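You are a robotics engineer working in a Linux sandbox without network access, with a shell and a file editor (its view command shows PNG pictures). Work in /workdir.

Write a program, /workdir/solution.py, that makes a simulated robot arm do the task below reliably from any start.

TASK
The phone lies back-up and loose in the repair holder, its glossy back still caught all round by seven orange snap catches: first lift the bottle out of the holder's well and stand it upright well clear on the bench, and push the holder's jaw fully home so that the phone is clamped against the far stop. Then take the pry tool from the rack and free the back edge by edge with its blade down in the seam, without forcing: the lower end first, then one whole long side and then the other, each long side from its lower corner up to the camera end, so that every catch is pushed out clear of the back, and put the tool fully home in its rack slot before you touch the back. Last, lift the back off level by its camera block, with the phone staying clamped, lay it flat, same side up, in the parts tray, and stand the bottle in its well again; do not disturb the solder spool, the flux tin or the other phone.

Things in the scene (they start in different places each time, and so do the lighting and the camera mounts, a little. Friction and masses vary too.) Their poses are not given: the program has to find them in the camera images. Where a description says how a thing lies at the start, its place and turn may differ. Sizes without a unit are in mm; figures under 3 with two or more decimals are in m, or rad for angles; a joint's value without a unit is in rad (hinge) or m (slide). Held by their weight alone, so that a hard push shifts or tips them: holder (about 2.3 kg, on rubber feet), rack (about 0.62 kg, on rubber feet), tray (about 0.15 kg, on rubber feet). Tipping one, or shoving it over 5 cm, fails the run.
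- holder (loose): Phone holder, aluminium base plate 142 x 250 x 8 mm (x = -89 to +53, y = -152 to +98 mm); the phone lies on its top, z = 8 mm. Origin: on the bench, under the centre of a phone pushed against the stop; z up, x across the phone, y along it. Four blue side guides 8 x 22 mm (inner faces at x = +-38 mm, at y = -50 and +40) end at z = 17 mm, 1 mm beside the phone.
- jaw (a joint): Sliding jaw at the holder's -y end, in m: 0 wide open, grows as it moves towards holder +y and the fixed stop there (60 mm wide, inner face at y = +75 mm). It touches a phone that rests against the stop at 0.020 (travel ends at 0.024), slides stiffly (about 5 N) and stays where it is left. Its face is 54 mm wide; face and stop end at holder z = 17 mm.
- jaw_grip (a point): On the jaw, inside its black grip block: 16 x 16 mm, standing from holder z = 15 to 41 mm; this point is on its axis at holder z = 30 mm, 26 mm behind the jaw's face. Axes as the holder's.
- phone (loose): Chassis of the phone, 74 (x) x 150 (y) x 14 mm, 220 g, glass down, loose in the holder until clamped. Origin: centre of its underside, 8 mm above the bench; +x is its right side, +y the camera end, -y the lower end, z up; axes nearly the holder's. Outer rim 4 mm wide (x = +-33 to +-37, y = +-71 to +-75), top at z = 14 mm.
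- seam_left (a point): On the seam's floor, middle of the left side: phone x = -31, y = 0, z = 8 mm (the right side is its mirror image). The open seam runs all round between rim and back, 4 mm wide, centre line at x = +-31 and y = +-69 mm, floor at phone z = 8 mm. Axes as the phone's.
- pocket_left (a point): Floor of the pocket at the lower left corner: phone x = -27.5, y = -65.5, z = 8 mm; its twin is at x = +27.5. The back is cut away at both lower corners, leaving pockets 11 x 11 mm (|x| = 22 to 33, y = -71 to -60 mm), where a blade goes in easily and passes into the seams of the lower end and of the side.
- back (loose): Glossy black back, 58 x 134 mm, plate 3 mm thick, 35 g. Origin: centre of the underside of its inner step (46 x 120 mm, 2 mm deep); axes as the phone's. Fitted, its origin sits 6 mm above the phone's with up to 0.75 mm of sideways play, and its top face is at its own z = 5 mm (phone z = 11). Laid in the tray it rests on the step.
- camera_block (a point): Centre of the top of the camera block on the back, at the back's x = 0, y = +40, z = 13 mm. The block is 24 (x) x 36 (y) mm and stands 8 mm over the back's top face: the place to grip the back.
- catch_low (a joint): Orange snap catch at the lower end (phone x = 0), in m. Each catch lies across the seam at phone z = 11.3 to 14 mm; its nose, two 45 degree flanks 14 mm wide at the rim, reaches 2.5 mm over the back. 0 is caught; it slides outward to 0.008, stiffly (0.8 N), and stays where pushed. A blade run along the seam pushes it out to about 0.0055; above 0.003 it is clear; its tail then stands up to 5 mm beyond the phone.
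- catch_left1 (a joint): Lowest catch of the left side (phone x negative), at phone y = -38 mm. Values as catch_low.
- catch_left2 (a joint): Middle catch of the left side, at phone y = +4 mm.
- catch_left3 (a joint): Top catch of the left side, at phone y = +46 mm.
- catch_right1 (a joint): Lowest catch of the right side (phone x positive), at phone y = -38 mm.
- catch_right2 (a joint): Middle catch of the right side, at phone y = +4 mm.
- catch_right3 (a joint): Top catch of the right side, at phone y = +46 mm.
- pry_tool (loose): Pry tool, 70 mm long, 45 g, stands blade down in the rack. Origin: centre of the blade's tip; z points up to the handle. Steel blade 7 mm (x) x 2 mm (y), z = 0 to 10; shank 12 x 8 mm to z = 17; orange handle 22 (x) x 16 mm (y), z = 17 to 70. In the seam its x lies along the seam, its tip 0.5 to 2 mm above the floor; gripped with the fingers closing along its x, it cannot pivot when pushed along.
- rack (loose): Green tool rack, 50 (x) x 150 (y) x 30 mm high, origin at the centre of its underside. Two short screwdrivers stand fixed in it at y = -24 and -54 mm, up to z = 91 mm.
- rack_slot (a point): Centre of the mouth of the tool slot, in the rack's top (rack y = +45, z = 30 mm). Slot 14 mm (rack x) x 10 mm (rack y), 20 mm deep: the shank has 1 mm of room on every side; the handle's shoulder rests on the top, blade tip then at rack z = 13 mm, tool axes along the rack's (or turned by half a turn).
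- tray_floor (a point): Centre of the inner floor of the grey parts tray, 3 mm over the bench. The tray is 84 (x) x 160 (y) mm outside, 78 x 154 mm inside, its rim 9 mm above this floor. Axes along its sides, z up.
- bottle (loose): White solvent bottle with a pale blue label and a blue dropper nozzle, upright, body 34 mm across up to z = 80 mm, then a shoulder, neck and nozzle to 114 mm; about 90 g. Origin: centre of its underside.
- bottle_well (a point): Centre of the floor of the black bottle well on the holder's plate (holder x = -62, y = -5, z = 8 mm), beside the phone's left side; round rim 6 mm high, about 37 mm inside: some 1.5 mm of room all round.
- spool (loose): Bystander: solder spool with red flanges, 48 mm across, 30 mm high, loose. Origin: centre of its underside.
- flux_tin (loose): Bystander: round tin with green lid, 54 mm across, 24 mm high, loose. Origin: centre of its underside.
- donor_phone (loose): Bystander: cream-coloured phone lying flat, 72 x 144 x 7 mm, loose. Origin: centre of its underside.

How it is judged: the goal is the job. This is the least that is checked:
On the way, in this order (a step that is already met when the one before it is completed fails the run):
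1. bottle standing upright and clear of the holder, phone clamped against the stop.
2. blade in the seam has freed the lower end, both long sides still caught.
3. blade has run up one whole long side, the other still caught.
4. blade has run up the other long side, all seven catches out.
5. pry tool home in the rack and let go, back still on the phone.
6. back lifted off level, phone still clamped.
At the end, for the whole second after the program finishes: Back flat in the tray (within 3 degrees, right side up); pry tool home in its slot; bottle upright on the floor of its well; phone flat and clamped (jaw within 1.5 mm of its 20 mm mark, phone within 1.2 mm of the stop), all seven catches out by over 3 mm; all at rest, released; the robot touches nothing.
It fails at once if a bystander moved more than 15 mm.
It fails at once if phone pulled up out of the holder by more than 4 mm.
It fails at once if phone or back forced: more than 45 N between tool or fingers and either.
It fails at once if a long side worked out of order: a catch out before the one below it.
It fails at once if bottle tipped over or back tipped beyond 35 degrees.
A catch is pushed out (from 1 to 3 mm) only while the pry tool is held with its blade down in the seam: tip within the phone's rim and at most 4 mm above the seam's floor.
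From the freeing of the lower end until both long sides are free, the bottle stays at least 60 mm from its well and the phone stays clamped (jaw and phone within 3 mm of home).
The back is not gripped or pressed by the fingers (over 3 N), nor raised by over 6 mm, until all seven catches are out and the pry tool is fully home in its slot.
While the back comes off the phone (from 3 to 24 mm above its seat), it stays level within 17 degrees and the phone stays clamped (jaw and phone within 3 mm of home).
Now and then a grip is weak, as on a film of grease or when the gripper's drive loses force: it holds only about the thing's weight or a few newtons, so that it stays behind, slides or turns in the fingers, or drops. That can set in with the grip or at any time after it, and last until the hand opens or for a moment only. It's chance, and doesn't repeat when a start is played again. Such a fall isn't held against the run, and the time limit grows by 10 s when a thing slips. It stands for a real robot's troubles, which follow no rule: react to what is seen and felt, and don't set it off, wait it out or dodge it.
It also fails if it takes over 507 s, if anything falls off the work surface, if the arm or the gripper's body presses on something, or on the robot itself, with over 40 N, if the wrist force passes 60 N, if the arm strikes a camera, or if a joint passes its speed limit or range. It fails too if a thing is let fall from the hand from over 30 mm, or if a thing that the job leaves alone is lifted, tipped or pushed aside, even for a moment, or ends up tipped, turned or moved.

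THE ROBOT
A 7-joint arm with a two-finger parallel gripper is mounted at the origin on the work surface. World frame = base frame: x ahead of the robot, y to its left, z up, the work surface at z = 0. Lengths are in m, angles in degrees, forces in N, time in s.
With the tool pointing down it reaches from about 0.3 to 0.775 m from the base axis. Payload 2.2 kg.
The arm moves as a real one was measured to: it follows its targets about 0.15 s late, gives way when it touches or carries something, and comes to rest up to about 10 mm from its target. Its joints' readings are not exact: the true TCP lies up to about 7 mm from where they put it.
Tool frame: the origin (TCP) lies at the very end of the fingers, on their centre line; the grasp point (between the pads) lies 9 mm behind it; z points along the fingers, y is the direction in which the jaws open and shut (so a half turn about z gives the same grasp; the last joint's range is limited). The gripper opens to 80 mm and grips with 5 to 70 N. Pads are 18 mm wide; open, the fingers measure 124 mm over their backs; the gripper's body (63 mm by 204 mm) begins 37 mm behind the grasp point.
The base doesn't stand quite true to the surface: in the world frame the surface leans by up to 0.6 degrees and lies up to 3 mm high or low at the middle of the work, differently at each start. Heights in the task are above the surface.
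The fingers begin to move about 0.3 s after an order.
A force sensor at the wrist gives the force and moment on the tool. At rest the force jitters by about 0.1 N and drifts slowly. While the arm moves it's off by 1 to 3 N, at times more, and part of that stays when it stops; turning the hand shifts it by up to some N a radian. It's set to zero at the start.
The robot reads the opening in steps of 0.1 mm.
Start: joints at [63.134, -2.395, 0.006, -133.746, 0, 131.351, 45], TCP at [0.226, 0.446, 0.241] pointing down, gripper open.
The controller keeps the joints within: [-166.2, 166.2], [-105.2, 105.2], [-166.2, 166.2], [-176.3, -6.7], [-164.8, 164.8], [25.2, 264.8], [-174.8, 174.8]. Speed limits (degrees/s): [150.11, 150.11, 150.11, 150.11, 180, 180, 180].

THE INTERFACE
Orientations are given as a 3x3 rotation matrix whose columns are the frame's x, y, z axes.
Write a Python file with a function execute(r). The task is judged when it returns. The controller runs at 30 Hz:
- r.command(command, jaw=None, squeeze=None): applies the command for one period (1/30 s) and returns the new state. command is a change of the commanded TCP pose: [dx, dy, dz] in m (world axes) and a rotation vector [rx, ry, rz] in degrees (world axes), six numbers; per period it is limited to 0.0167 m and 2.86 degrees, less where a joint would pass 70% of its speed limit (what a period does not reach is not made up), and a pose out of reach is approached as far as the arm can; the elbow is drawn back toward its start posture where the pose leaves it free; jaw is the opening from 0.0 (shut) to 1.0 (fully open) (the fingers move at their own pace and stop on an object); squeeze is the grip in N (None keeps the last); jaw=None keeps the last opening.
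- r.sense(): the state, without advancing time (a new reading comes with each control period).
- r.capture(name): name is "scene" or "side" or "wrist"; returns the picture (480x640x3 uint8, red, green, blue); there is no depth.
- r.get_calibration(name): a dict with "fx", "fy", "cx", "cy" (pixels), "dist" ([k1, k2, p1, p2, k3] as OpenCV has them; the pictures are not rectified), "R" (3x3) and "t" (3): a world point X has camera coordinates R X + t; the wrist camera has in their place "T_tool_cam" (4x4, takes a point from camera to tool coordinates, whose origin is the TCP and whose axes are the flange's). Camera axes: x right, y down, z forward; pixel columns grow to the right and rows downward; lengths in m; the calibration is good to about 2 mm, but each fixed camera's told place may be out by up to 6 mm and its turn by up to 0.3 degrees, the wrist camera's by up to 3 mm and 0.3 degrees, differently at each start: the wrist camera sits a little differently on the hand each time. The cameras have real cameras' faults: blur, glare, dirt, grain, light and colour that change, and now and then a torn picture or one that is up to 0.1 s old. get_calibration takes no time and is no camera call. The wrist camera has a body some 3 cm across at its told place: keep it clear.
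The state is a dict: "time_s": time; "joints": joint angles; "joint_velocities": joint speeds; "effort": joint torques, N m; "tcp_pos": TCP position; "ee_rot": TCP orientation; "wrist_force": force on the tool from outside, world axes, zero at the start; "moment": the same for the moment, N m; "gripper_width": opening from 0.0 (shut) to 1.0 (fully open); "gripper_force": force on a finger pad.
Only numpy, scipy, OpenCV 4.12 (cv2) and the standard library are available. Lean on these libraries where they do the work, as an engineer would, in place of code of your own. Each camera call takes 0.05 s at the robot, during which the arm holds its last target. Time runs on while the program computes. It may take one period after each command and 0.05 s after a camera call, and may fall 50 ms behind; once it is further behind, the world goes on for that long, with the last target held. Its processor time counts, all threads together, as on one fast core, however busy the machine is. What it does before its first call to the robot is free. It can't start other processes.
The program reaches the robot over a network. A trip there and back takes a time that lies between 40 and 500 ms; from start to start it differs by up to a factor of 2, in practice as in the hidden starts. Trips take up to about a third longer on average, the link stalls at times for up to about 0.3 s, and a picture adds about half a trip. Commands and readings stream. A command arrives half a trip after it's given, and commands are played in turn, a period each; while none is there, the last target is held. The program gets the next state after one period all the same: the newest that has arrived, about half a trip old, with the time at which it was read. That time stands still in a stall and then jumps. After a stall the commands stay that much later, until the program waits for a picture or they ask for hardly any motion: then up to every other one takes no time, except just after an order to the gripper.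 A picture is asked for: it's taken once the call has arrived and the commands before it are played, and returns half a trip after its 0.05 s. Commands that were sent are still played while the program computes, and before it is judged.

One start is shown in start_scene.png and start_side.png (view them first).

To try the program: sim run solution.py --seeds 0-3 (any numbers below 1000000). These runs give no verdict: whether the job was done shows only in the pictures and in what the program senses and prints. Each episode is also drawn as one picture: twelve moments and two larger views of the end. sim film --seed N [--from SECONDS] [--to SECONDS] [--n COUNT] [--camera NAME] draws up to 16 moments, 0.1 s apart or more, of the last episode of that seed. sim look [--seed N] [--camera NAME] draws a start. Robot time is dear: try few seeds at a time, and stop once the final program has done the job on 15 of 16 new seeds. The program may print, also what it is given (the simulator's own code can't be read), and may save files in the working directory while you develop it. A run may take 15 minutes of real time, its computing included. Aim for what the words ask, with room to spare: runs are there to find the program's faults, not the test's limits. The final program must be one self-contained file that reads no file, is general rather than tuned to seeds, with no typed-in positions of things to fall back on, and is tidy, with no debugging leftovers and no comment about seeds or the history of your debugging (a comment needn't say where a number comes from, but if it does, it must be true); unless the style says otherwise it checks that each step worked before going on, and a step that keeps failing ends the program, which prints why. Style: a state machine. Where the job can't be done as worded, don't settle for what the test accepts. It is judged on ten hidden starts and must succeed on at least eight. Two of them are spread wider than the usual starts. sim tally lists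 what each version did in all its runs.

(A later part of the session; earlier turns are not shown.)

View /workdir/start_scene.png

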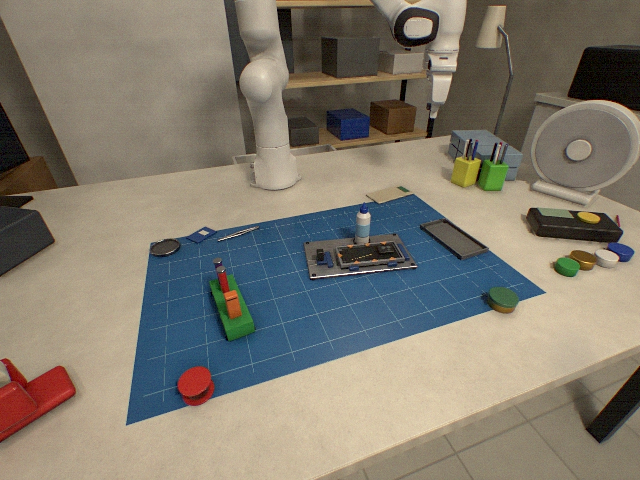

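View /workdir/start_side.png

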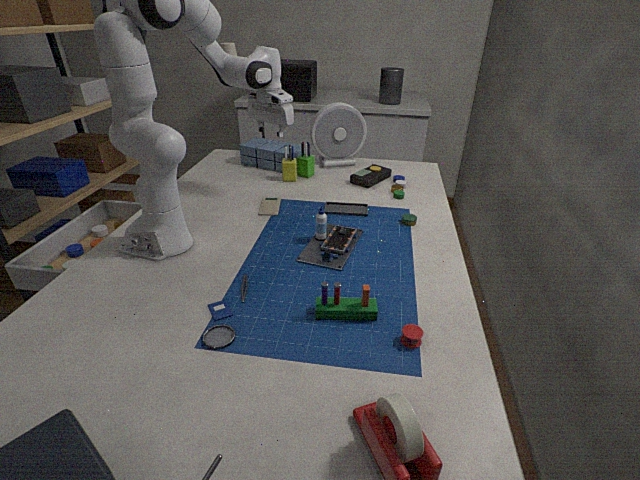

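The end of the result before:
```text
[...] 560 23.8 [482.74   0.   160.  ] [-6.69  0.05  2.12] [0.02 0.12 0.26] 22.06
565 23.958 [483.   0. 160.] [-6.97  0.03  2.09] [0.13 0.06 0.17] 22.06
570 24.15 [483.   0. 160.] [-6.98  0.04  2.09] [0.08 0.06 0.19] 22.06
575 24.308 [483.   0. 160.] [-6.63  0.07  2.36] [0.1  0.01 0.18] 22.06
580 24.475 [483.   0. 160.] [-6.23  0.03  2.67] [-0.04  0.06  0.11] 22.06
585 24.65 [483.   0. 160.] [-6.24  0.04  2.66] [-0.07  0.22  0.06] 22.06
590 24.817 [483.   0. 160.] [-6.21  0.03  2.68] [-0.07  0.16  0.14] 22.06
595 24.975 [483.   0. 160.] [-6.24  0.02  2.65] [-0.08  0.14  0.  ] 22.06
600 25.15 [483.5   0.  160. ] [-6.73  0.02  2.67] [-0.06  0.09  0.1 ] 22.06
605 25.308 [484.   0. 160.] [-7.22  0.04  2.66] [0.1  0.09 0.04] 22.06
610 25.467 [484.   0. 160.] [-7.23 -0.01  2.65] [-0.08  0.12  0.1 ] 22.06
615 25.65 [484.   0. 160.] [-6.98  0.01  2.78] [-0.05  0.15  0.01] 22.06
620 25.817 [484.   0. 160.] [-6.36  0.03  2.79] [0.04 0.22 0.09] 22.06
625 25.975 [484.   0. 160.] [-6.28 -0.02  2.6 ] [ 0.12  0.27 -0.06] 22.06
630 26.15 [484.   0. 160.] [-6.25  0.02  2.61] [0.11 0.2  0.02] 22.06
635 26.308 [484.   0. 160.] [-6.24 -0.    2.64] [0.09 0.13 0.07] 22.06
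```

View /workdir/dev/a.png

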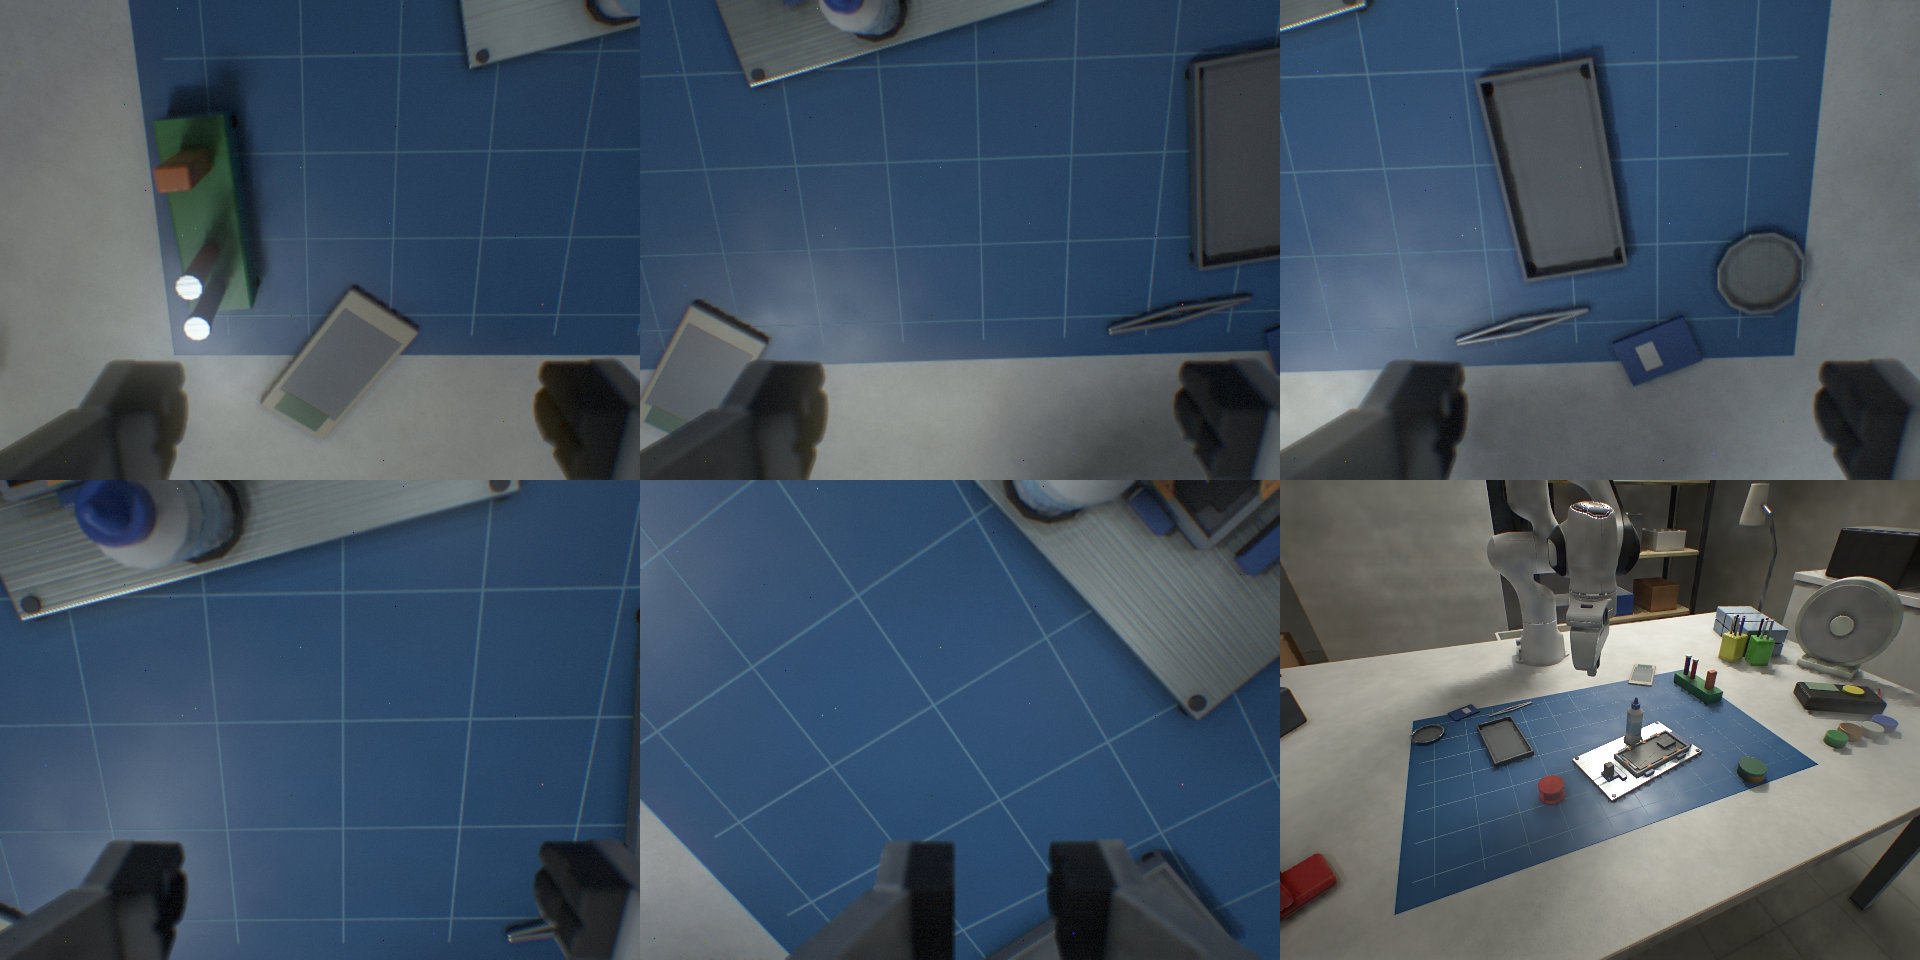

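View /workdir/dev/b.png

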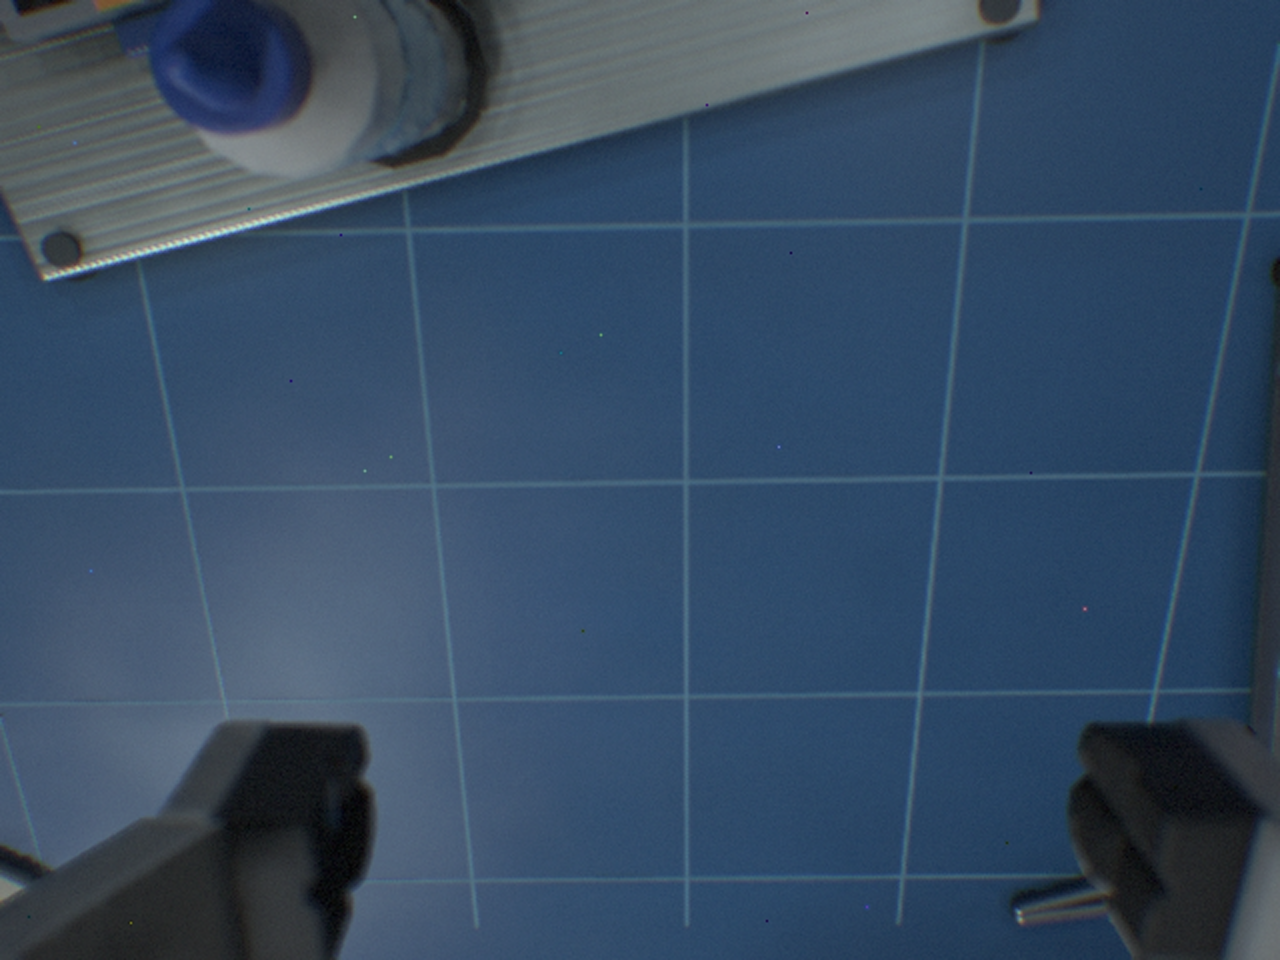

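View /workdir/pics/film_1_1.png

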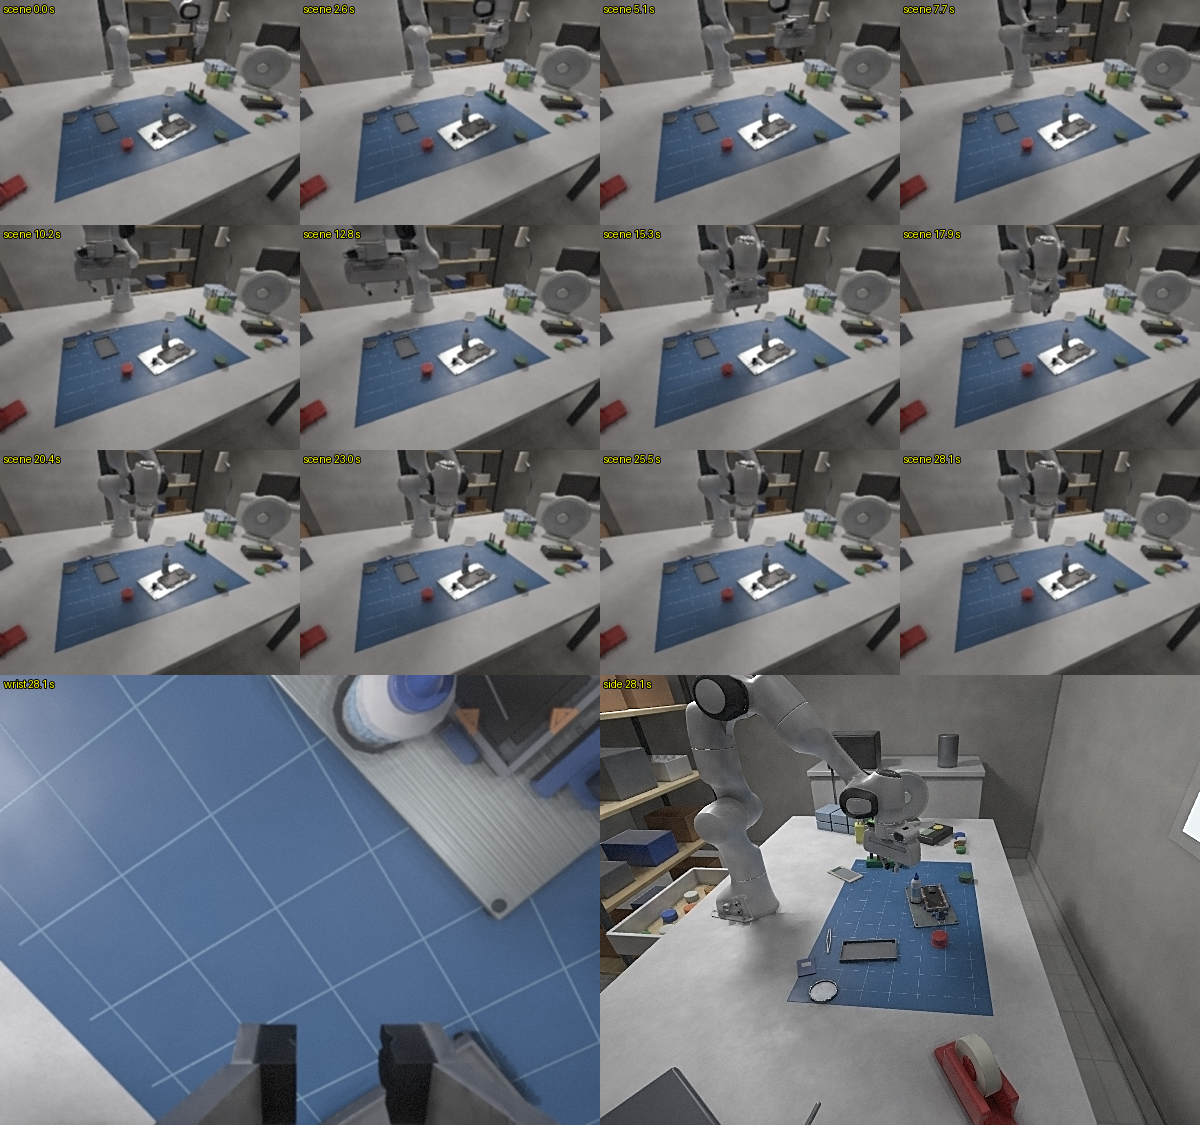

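```bash
cd /workdir && cat > dev/kin.py <<'E'
import numpy as np
DH=[(0,.333,0),(0,0,-90),(0,.316,90),(.0825,0,90),(-.0825,.384,-90),(0,0,90),(.088,0,90)]
def fk(q,L=.107+.1124):
    T=np.eye(4);Z=[];O=[]
    for (a,d,al),t in zip(DH,np.radians(q)):
        ca,sa=np.cos(np.radians(al)),np.sin(np.radians(al));c,s=np.cos(t),np.sin(t)
        T=T@np.array([[c,-s,0,a],[s*ca,c*ca,-sa,-d*sa],[s*sa,c*sa,ca,d*ca],[0,0,0,1]])
        Z.append(T[:3,2]);O.append(T[:3,3])
    c=np.sqrt(.5)
    T=T@np.array([[c,c,0,0],[-c,c,0,0],[0,0,1,L],[0,0,0,1]])
    J=np.array([np.r_[np.cross(z,T[:3,3]-o),z] for z,o in zip(Z,O)]).T
    return T,J
E
cat > dev/v2.py <<'E'
import pickle,numpy as np
from kin import *
np.set_printoptions(precision=3,suppress=True,linewidth=180)
cal,log,shots=pickle.load(open('dev/d/e1_989982.pkl','rb'))
for i in (0,90,185,280,375,470,630):
    p,s=log[i];T,J=fk(s['joints']);print((T[:3,3]-s['tcp_pos'])*1000,abs(T[:3,:3]-s['ee_rot']).max())
for i in range(470,640,6):
    p,s=log[i];print(p[0],s['joints'],s['effort'])
E
python3 dev/v2.py
for s in 4 5 6 7 8 9 10 11 12 13 14 15; do sim look --seed $s; done >/dev/null
python3 - <<'E'
import cv2,numpy as np
ims=[cv2.imread(f'/workdir/pics/look_{i}.png')[120:440] for i in range(5,17)]
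cv2.imwrite('/workdir/dev/a.png',np.vstack([np.hstack(ims[i:i+3]) for i in range(0,12,3)]))
E
```

View /workdir/dev/a.png

```text
[-0.  -0.  -0.2] 1.0319182211504518e-06
[ 0.003  0.003 -0.2  ] 1.1565326897902684e-06
[-0.001 -0.    -0.2  ] 1.15657984942584e-06
[ 0.001 -0.004 -0.2  ] 1.156646472114109e-06
[-0.003 -0.001 -0.2  ] 1.1565904648389025e-06
[-0.003 -0.001 -0.2  ] 9.94353542949078e-07
[-0.002 -0.001 -0.2  ] 9.950943804515333e-07
0.48 [  -3.879    2.903    3.945 -141.081   -0.797  143.06   -13.576] [  1.043 -26.828  -0.733  19.452   0.741   3.303  -0.381]
0.4802592592592592 [  -3.265    2.905    3.33  -141.083   -0.798  143.064  -13.597] [  1.059 -26.855  -0.744  19.469   0.774   3.309  -0.373]
0.481 [  -3.264    2.909    3.33  -141.081   -0.795  143.061  -13.597] [  1.042 -26.864  -0.734  19.458   0.783   3.312  -0.363]
0.481 [  -3.264    2.903    3.327 -141.08    -0.794  143.062  -13.601] [  1.085 -26.848  -0.754  19.511   0.776   3.303  -0.377]
0.481 [  -3.178    2.907    3.246 -141.081   -0.796  143.111  -13.599] [  1.072 -26.785  -0.731  19.73    0.767   3.308  -0.37 ]
0.481 [  -3.04     2.905    3.107 -141.085   -0.794  143.123  -13.599] [  1.056 -26.796  -0.742  19.739   0.792   3.309  -0.393]
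0.481 [  -2.91     2.903    2.977 -141.082   -0.797  143.126  -13.605] [  1.052 -26.799  -0.74   19.752   0.82    3.311  -0.371]
0.481 [  -2.778    2.904    2.847 -141.078   -0.797  143.129  -13.608] [  1.064 -26.804  -0.748  19.758   0.819   3.315  -0.39 ]
0.4815 [  -2.663    2.904    2.734 -141.083   -0.795  143.127  -13.613] [  1.06  -26.805  -0.748  19.753   0.826   3.298  -0.377]
0.482 [  -2.562    2.906    2.628 -141.084   -0.794  143.129  -13.618] [  1.058 -26.81   -0.757  19.757   0.816   3.305  -0.376]
0.482 [  -2.46     2.906    2.53  -141.082   -0.798  143.129  -13.619] [  1.062 -26.792  -0.765  19.877   0.832   3.32   -0.377]
0.482 [  -2.368    2.905    2.442 -141.058   -0.795  143.163  -13.619] [  1.055 -26.683  -0.759  19.949   0.846   3.299  -0.361]
0.482 [  -2.286    2.907    2.36  -141.049   -0.795  143.16   -13.619] [  1.061 -26.683  -0.772  19.936   0.848   3.307  -0.389]
0.482 [  -2.205    2.903    2.278 -141.048   -0.794  143.157  -13.622] [  1.064 -26.695  -0.772  19.927   0.859   3.307  -0.374]
0.482 [  -2.137    2.906    2.209 -141.048   -0.795  143.161  -13.622] [  1.051 -26.683  -0.773  19.952   0.858   3.309  -0.355]
0.48274074074074075 [  -2.074    2.903    2.146 -141.047   -0.795  143.158  -13.626] [  1.068 -26.695  -0.77   19.945   0.866   3.294  -0.356]
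0.483 [  -2.007    2.902    2.08  -141.049   -0.796  143.159  -13.628] [  1.038 -26.703  -0.766  19.945   0.867   3.309  -0.37 ]
0.483 [  -1.953    2.906    2.024 -141.046   -0.794  143.161  -13.627] [  1.061 -26.673  -0.765  20.033   0.889   3.313  -0.371]
0.483 [  -1.896    2.906    1.965 -140.971   -0.795  143.161  -13.631] [  1.072 -26.415  -0.781  19.9     0.869   3.243  -0.38 ]
0.483 [  -1.84     2.903    1.91  -140.961   -0.796  143.161  -13.634] [  1.064 -26.441  -0.76   19.933   0.88    3.275  -0.376]
0.483 [  -1.79     2.906    1.865 -140.96    -0.796  143.161  -13.635] [  1.059 -26.458  -0.769  19.957   0.893   3.261  -0.375]
0.483 [  -1.747    2.907    1.821 -140.961   -0.797  143.159  -13.633] [  1.063 -26.453  -0.787  19.943   0.907   3.265  -0.379]
0.4839259259259259 [  -1.707    2.906    1.782 -140.963   -0.795  143.16   -13.638] [  1.075 -26.433  -0.786  19.947   0.906   3.277  -0.38 ]
0.484 [  -1.672    2.906    1.747 -140.96    -0.796  143.162  -13.638] [  1.059 -26.448  -0.777  19.941   0.891   3.264  -0.394]
0.484 [  -1.631    2.913    1.707 -140.947   -0.795  143.159  -13.636] [  1.058 -26.409  -0.777  20.097   0.913   3.276  -0.372]
0.484 [  -1.598    2.999    1.675 -140.824   -0.796  143.16   -13.638] [  1.063 -26.497  -0.769  19.93    0.904   3.243  -0.364]
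0.484 [  -1.566    3.043    1.642 -140.797   -0.795  143.16   -13.639] [  1.064 -26.552  -0.767  19.986   0.911   3.248  -0.385]
0.484 [  -1.539    3.043    1.614 -140.795   -0.795  143.161  -13.642] [  1.069 -26.539  -0.798  19.988   0.906   3.237  -0.366]
0.484 [  -1.517    3.045    1.586 -140.793   -0.797  143.161  -13.64 ] [  1.068 -26.539  -0.773  19.974   0.91    3.236  -0.368]
```

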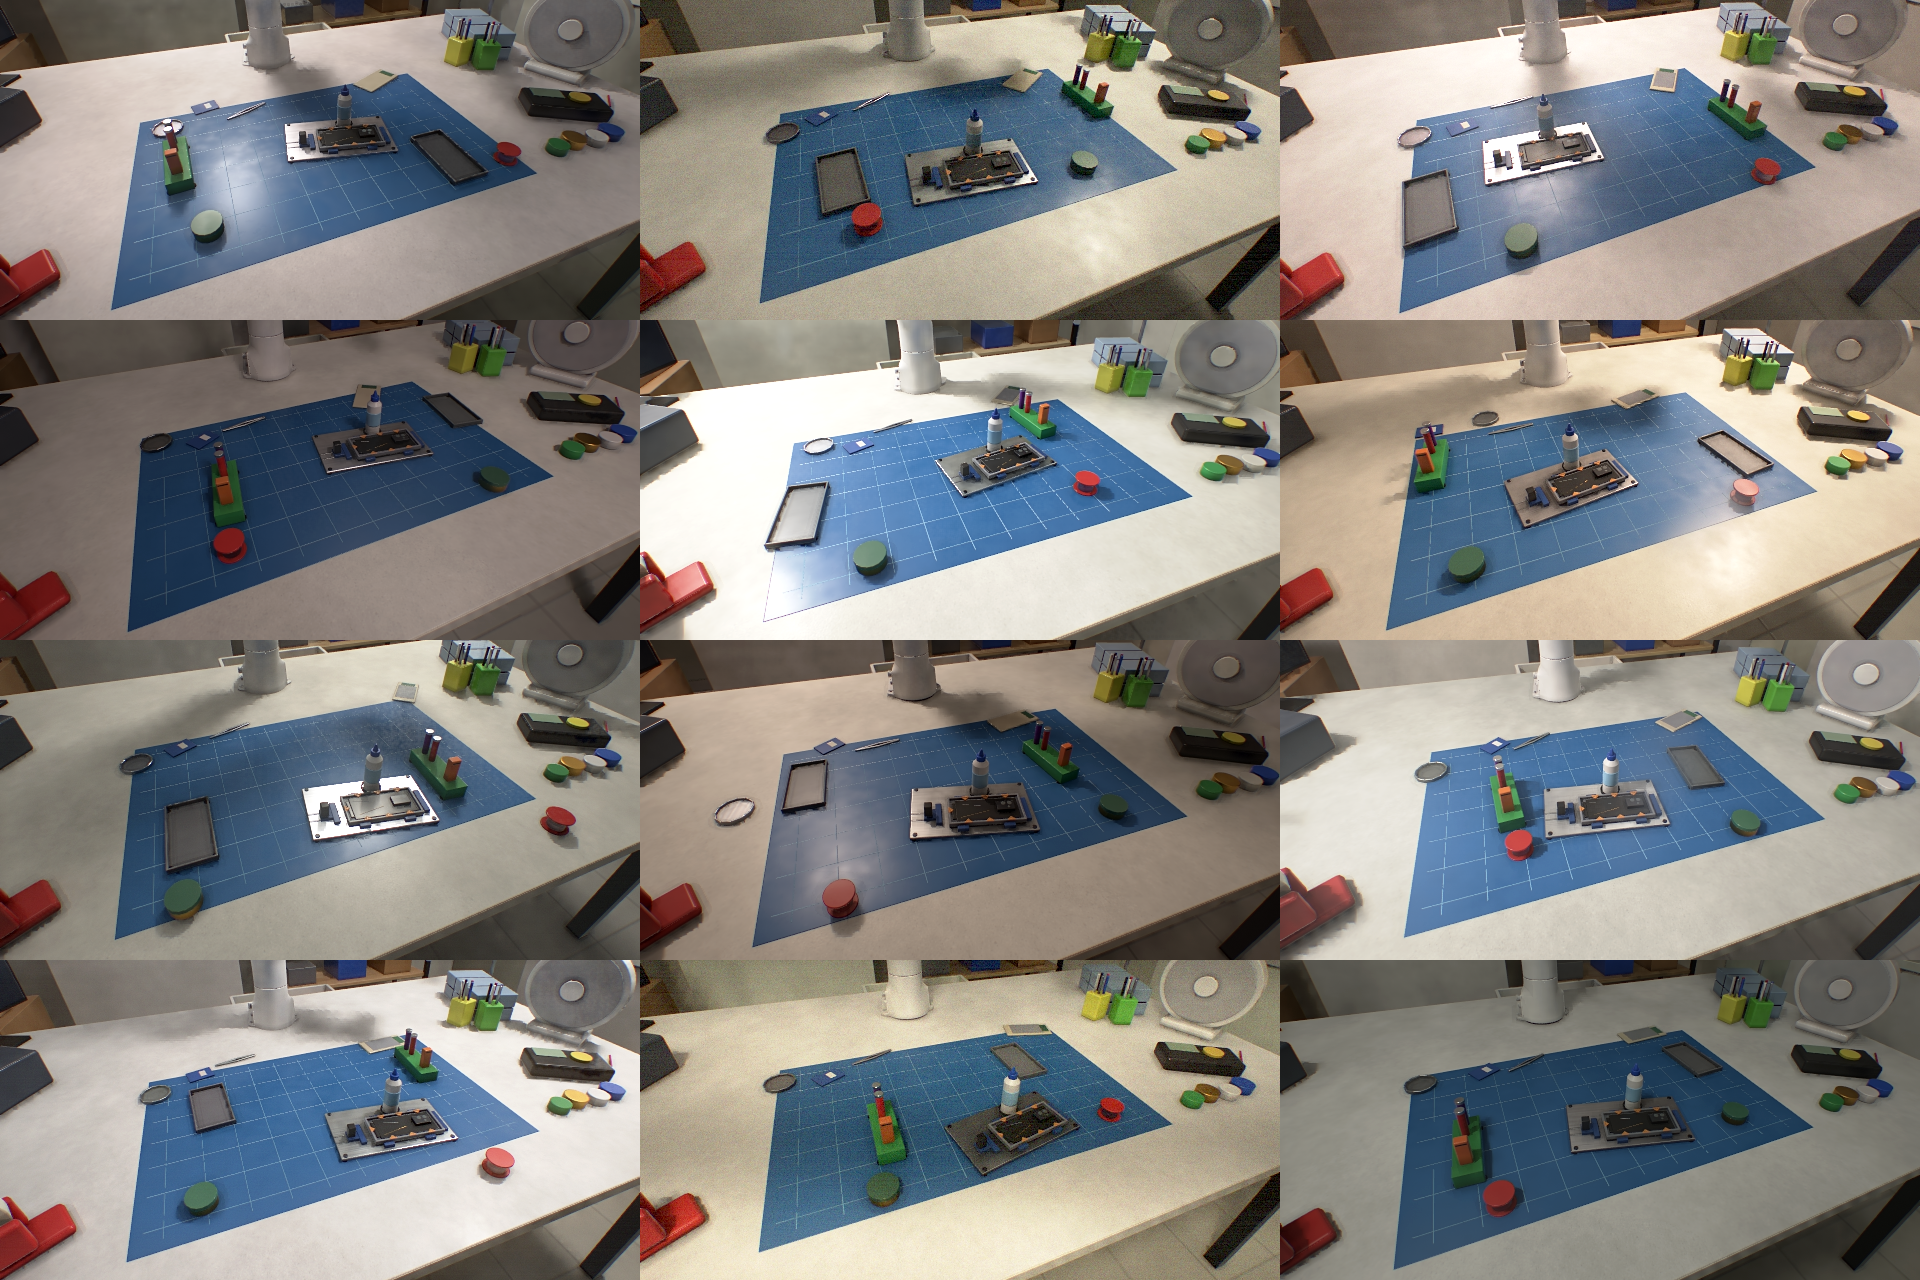

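```bash
cd /workdir && cat dev/kin.py > dev/e2.py && cat >> dev/e2.py <<'E'
import cv2, pickle, time, itertools
from scipy.spatial.transform import Rotation as Ro
def execute(r):
    np.set_printoptions(precision=3,suppress=True,linewidth=160)
    cal={n:r.get_calibration(n) for n in ('scene','side','wrist')}
    s=r.sense()
    log=[];shots=[]
    P=[np.array(s['tcp_pos']),np.array(s['ee_rot'])]
    C=[P[0].copy(),P[1].copy()]
    def send(off=np.zeros(6),lab=''):
        p=P[0]+off[:3];R=Ro.from_rotvec(off[3:]).as_matrix()@P[1]
        s=r.command(list(p-C[0])+list(Ro.from_matrix(R@C[1].T).as_rotvec(degrees=True)))
        C[0],C[1]=p,R
        log.append((lab,P[0].copy(),P[1].copy(),off.copy(),s))
    def go(p,R,T):
        p0,R0=P[0].copy(),P[1].copy()
        rv=Ro.from_matrix(R@R0.T).as_rotvec()
        n=int(T*30)
        for i in range(1,n+1):
            u=i/n; u=u*u*(3-2*u)
            P[0]=p0+(np.array(p)-p0)*u;P[1]=Ro.from_rotvec(rv*u).as_matrix()@R0;send()
        for i in range(20):send()
    def shot(n):
        im=r.capture(n); shots.append((n,im,r.sense()))
    R0=np.diag([1.,-1,-1]);Rz=lambda a:Ro.from_euler('z',a,degrees=True).as_matrix()@R0
    go((0.62,0.03,0.24),R0,2.5);shot('wrist')
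    go((0.62,0.03,0.15),Rz(15),1.2);shot('wrist')
    go((0.61,-0.02,0.15),Rz(-75),2);shot('wrist')
    go((0.64,0.03,0.10),Rz(15),2);shot('wrist')
    go((0.60,0.03,0.16),Rz(0),1)
    for k in range(6):
        for sg in (1,-1,0):
            o=np.zeros(6);o[k]=sg*(0.001 if k<3 else 0.003)
            for i in range(5):send(o,'K')
    for k in range(6):
        for i in range(75):
            o=np.zeros(6);o[k]=np.sin(i/75*2*np.pi)*(0.02 if k<3 else 0.08);send(o,'F')
    T,J=fk(r.sense()['joints'])
    K=np.diag([40,30,50,25,35,25,10.])+J.T@np.diag([750,750,750,15,15,15.])@J
    f=np.array([1.05,1,.8,1.1,.8,.4,.37])
    best=min(((np.linalg.norm((J@np.linalg.solve(K,f*np.array([1,a,1,b,c,d,e])))[:3]),(1,a,1,b,c,d,e)) for a,b,c,d,e in itertools.product((1,-1),repeat=5)))
    D=J@np.linalg.solve(K,f*np.array(best[1]));print(best,D)
    for name,A,h in (('d0',0,1),('d1',1,1),('d2',1.4,1),('d3',1,2),('d4',1.4,2)):
        for i in range(190):
            if i<50:P[0]=P[0]+np.array([.0002,.0003,-.0001])
            elif 95<=i<145:P[0]=P[0]-np.array([.0002,.0003,-.0001])
            send(D*A*min(1,(i+1)/4)*(1 if (i//h)%2 else -1),name)
        for i in range(3):send()
    pickle.dump((cal,log,shots),open(f'/workdir/dev/d/e2.pkl','wb'))
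E
sim run dev/e2.py --seeds 1; python3 -c "import matplotlib; print('mpl')"
cat > dev/v3.py <<'E'
import pickle,cv2,numpy as np
from scipy.spatial.transform import Rotation as Ro
np.set_printoptions(precision=2,suppress=True,linewidth=180)
cal,log,shots=pickle.load(open('dev/d/e2.pkl','rb'))
ims=[cv2.resize(cv2.cvtColor(s[1],cv2.COLOR_RGB2BGR),None,fx=1.5,fy=1.5,interpolation=cv2.INTER_CUBIC) for s in shots]
cv2.imwrite('dev/a.png',np.vstack([np.hstack(ims[:2]),np.hstack(ims[2:])]))
for n in ('d0','d1','d2','d3','d4'):
    L=[l for l in log if l[0]==n]
    e=np.array([np.r_[(l[4]['tcp_pos']-l[1])*1000,Ro.from_matrix(l[4]['ee_rot']@l[2].T).as_rotvec(degrees=True),l[4]['wrist_force']] for l in L])
    print(n)
    for i in (30,45,70,88,125,140,165,184):print(i,e[i:i+4].mean(0),'pp',np.ptp(e[i:i+4],axis=0))
E
python3 dev/v3.py
```

View /workdir/dev/a.png

```text
seed 1: ran (66.08 s)
  peaks (forces smoothed over 0.04 s; joint_speed as a share of its limit): {'wrist_N': 1.11, 'joint_speed': 0.34}
  printed:
    (np.float64(0.002486286061645544), (1, 1, 1, -1, -1, -1, -1)) [-0.001  0.001 -0.002 -0.011  0.003  0.021]
seed 1 drawn, picture: /workdir/pics/film_2_1.png
1 run
d0
30 [-6.31 -5.59  2.99 -0.46 -1.1  -0.59 -0.63 -0.26  0.26] pp [0.1  0.16 0.12 0.02 0.01 0.06 0.3  0.2  0.23]
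45 [-6.23 -6.18  2.98 -0.34 -1.1  -0.27 -0.6  -0.07  0.1 ] pp [0.09 0.09 0.03 0.03 0.   0.06 0.34 0.21 0.15]
70 [-2.82 -1.63  1.22 -0.29 -1.06  0.18 -0.75 -0.21  0.41] pp [0.03 0.04 0.07 0.   0.01 0.01 0.18 0.17 0.2 ]
88 [-2.81 -1.62  1.26 -0.29 -1.06  0.18 -0.74 -0.19  0.33] pp [0.03 0.03 0.04 0.   0.01 0.01 0.1  0.01 0.12]
125 [ 3.33  6.28 -2.19 -0.36 -0.93  0.03 -0.72 -0.15  0.22] pp [0.6  0.16 0.33 0.03 0.02 0.07 0.2  0.38 0.56]
140 [ 6.13  6.67 -3.9  -0.46 -0.82 -0.33 -0.6  -0.15  0.44] pp [0.57 0.09 0.34 0.01 0.03 0.08 0.19 0.14 0.18]
165 [ 5.51  2.03 -4.37 -0.51 -0.68 -0.62 -0.45  0.09  0.24] pp [0.06 0.05 0.06 0.   0.   0.01 0.2  0.14 0.08]
184 [ 5.44  2.04 -4.4  -0.51 -0.68 -0.62 -0.44  0.1   0.19] pp [0.03 0.05 0.04 0.   0.01 0.   0.03 0.06 0.1 ]
d1
30 [-1.34 -5.95 -1.23 -0.41 -0.64 -0.26 -0.74  0.09  0.27] pp [0.65 0.11 0.32 0.03 0.   0.08 0.27 1.08 0.29]
45 [-3.88 -6.54  0.94 -0.23 -0.71 -0.04 -0.68 -0.2   0.34] pp [0.41 0.09 0.52 0.03 0.03 0.04 0.67 1.   1.34]
70 [-3.48 -1.07  1.49 -0.14 -0.81  0.35 -0.38 -0.01  0.4 ] pp [0.1  0.29 0.11 0.01 0.   0.01 0.71 1.26 0.72]
88 [-3.16 -0.05  1.31 -0.11 -0.81  0.32 -0.84 -0.04  0.4 ] pp [0.08 0.09 0.05 0.   0.01 0.01 0.41 1.35 0.53]
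125 [ 3.6   7.24 -2.11 -0.18 -0.76 -0.01 -0.78 -0.03  0.19] pp [0.58 0.16 0.34 0.02 0.02 0.07 0.58 1.07 0.39]
140 [ 6.29  7.51 -4.08 -0.26 -0.67 -0.29 -0.64 -0.06  0.39] pp [0.5  0.18 0.41 0.01 0.02 0.05 0.49 1.57 1.02]
165 [ 5.2   1.94 -4.29 -0.31 -0.55 -0.39 -0.53 -0.03  0.31] pp [0.12 0.13 0.05 0.   0.   0.02 0.4  0.72 0.5 ]
184 [ 4.75  0.95 -4.19 -0.31 -0.53 -0.32 -0.51 -0.18  0.1 ] pp [0.07 0.1  0.03 0.01 0.01 0.01 0.29 1.27 0.86]
d2
30 [-2.22 -5.81 -0.83 -0.19 -0.51  0.02 -0.49 -0.11  0.28] pp [0.59 0.18 0.37 0.03 0.01 0.08 0.65 1.79 0.93]
45 [-4.73 -6.11  1.34 -0.1  -0.6   0.3  -0.6  -0.04  0.11] pp [0.52 0.27 0.4  0.01 0.01 0.03 0.34 1.09 0.97]
70 [-3.66 -0.7   1.45 -0.02 -0.7   0.37 -0.79 -0.1   0.12] pp [0.16 0.3  0.04 0.   0.01 0.02 0.5  1.3  0.64]
88 [-3.16  0.32  1.29 -0.01 -0.72  0.3  -0.41 -0.03  0.38] pp [0.06 0.1  0.04 0.   0.01 0.02 0.63 1.1  0.9 ]
125 [ 3.76  7.1  -2.26 -0.11 -0.69 -0.06 -0.48 -0.28  0.25] pp [0.58 0.06 0.37 0.02 0.01 0.08 0.45 1.38 1.16]
140 [ 6.25  7.34 -4.43 -0.19 -0.59 -0.33 -0.59 -0.52  0.57] pp [0.47 0.19 0.46 0.01 0.02 0.03 0.65 0.9  1.08]
165 [ 5.01  1.88 -4.24 -0.26 -0.51 -0.39 -0.44 -0.3   0.64] pp [0.15 0.26 0.04 0.   0.01 0.01 0.34 1.14 0.66]
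184 [ 4.41  0.89 -4.08 -0.26 -0.48 -0.33 -0.61  0.06  0.13] pp [0.09 0.04 0.01 0.   0.01 0.03 0.16 1.64 0.72]
d3
30 [-2.64 -5.57 -0.63  0.   -0.46 -0.28 -0.55 -0.4   0.47] pp [0.59 0.33 0.38 0.02 0.01 0.06 0.32 1.49 0.68]
45 [-4.91 -5.84  1.7   0.1  -0.57 -0.24 -0.63 -0.17  0.27] pp [0.42 0.22 0.48 0.01 0.03 0.05 0.51 1.48 0.81]
70 [-3.78 -0.34  1.54  0.17 -0.65 -0.27 -0.77 -0.1   0.33] pp [0.27 0.42 0.2  0.   0.03 0.04 0.82 1.83 1.14]
88 [-3.19  0.32  1.32  0.16 -0.67 -0.37 -0.83 -0.13  0.2 ] pp [0.13 0.16 0.16 0.   0.01 0.03 0.58 1.5  0.69]
125 [ 3.76  6.93 -2.46  0.1  -0.65 -0.56 -0.41 -0.04  0.45] pp [0.62 0.17 0.34 0.01 0.01 0.07 0.95 1.62 0.61]
140 [ 6.07  7.06 -4.71  0.03 -0.53 -0.61 -0.37 -0.17  0.58] pp [0.47 0.28 0.4  0.01 0.02 0.08 0.67 1.55 0.85]
165 [ 4.59  1.61 -4.21 -0.   -0.46 -0.6  -0.44 -0.28  0.3 ] pp [0.05 0.52 0.18 0.01 0.01 0.06 0.99 1.76 0.72]
184 [ 3.94  0.76 -3.79  0.03 -0.45 -0.55 -0.15  0.19  0.52] pp [0.09 0.21 0.12 0.   0.01 0.02 0.74 1.94 0.78]
d4
30 [-2.93 -4.95  0.07  0.08 -0.49 -0.08 -0.7  -0.43  0.11] pp [0.64 0.27 0.28 0.   0.02 0.08 1.   1.13 1.5 ]
45 [-5.11 -5.28  2.27  0.11 -0.6   0.04 -0.28 -0.19  0.4 ] pp [0.32 0.62 0.57 0.   0.04 0.06 0.83 1.78 1.39]
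70 [-3.27  0.27  1.51  0.14 -0.68  0.05 -0.66 -0.34  0.14] pp [0.31 0.38 0.24 0.01 0.04 0.04 1.15 1.56 1.12]
88 [-2.61  0.87  1.    0.1  -0.67 -0.01 -0.6   0.03  0.28] pp [0.14 0.28 0.32 0.   0.04 0.03 0.77 1.51 0.81]
125 [ 4.18  6.84 -3.15 -0.   -0.57 -0.2  -0.59 -0.12  0.35] pp [0.55 0.35 0.4  0.02 0.02 0.08 0.64 1.82 1.13]
140 [ 6.43  7.24 -5.2  -0.06 -0.47 -0.24 -0.25 -0.26  0.42] pp [0.51 0.27 0.38 0.01 0.04 0.08 1.06 1.56 1.3 ]
165 [ 4.22  1.66 -4.25 -0.12 -0.39 -0.2  -0.45 -0.19  0.34] pp [0.14 0.49 0.27 0.   0.02 0.05 0.92 1.83 1.49]
184 [ 3.62  0.73 -3.5  -0.11 -0.42 -0.15 -0.73 -0.05  0.48] pp [0.11 0.37 0.35 0.   0.03 0.03 0.72 2.08 1.11]
Traceback (most recent call last):
  File "<string>", line 1, in <module>
    import matplotlib; print('mpl')
    ^^^^^^^^^^^^^^^^^
ModuleNotFoundError: No module named 'matplotlib'
```

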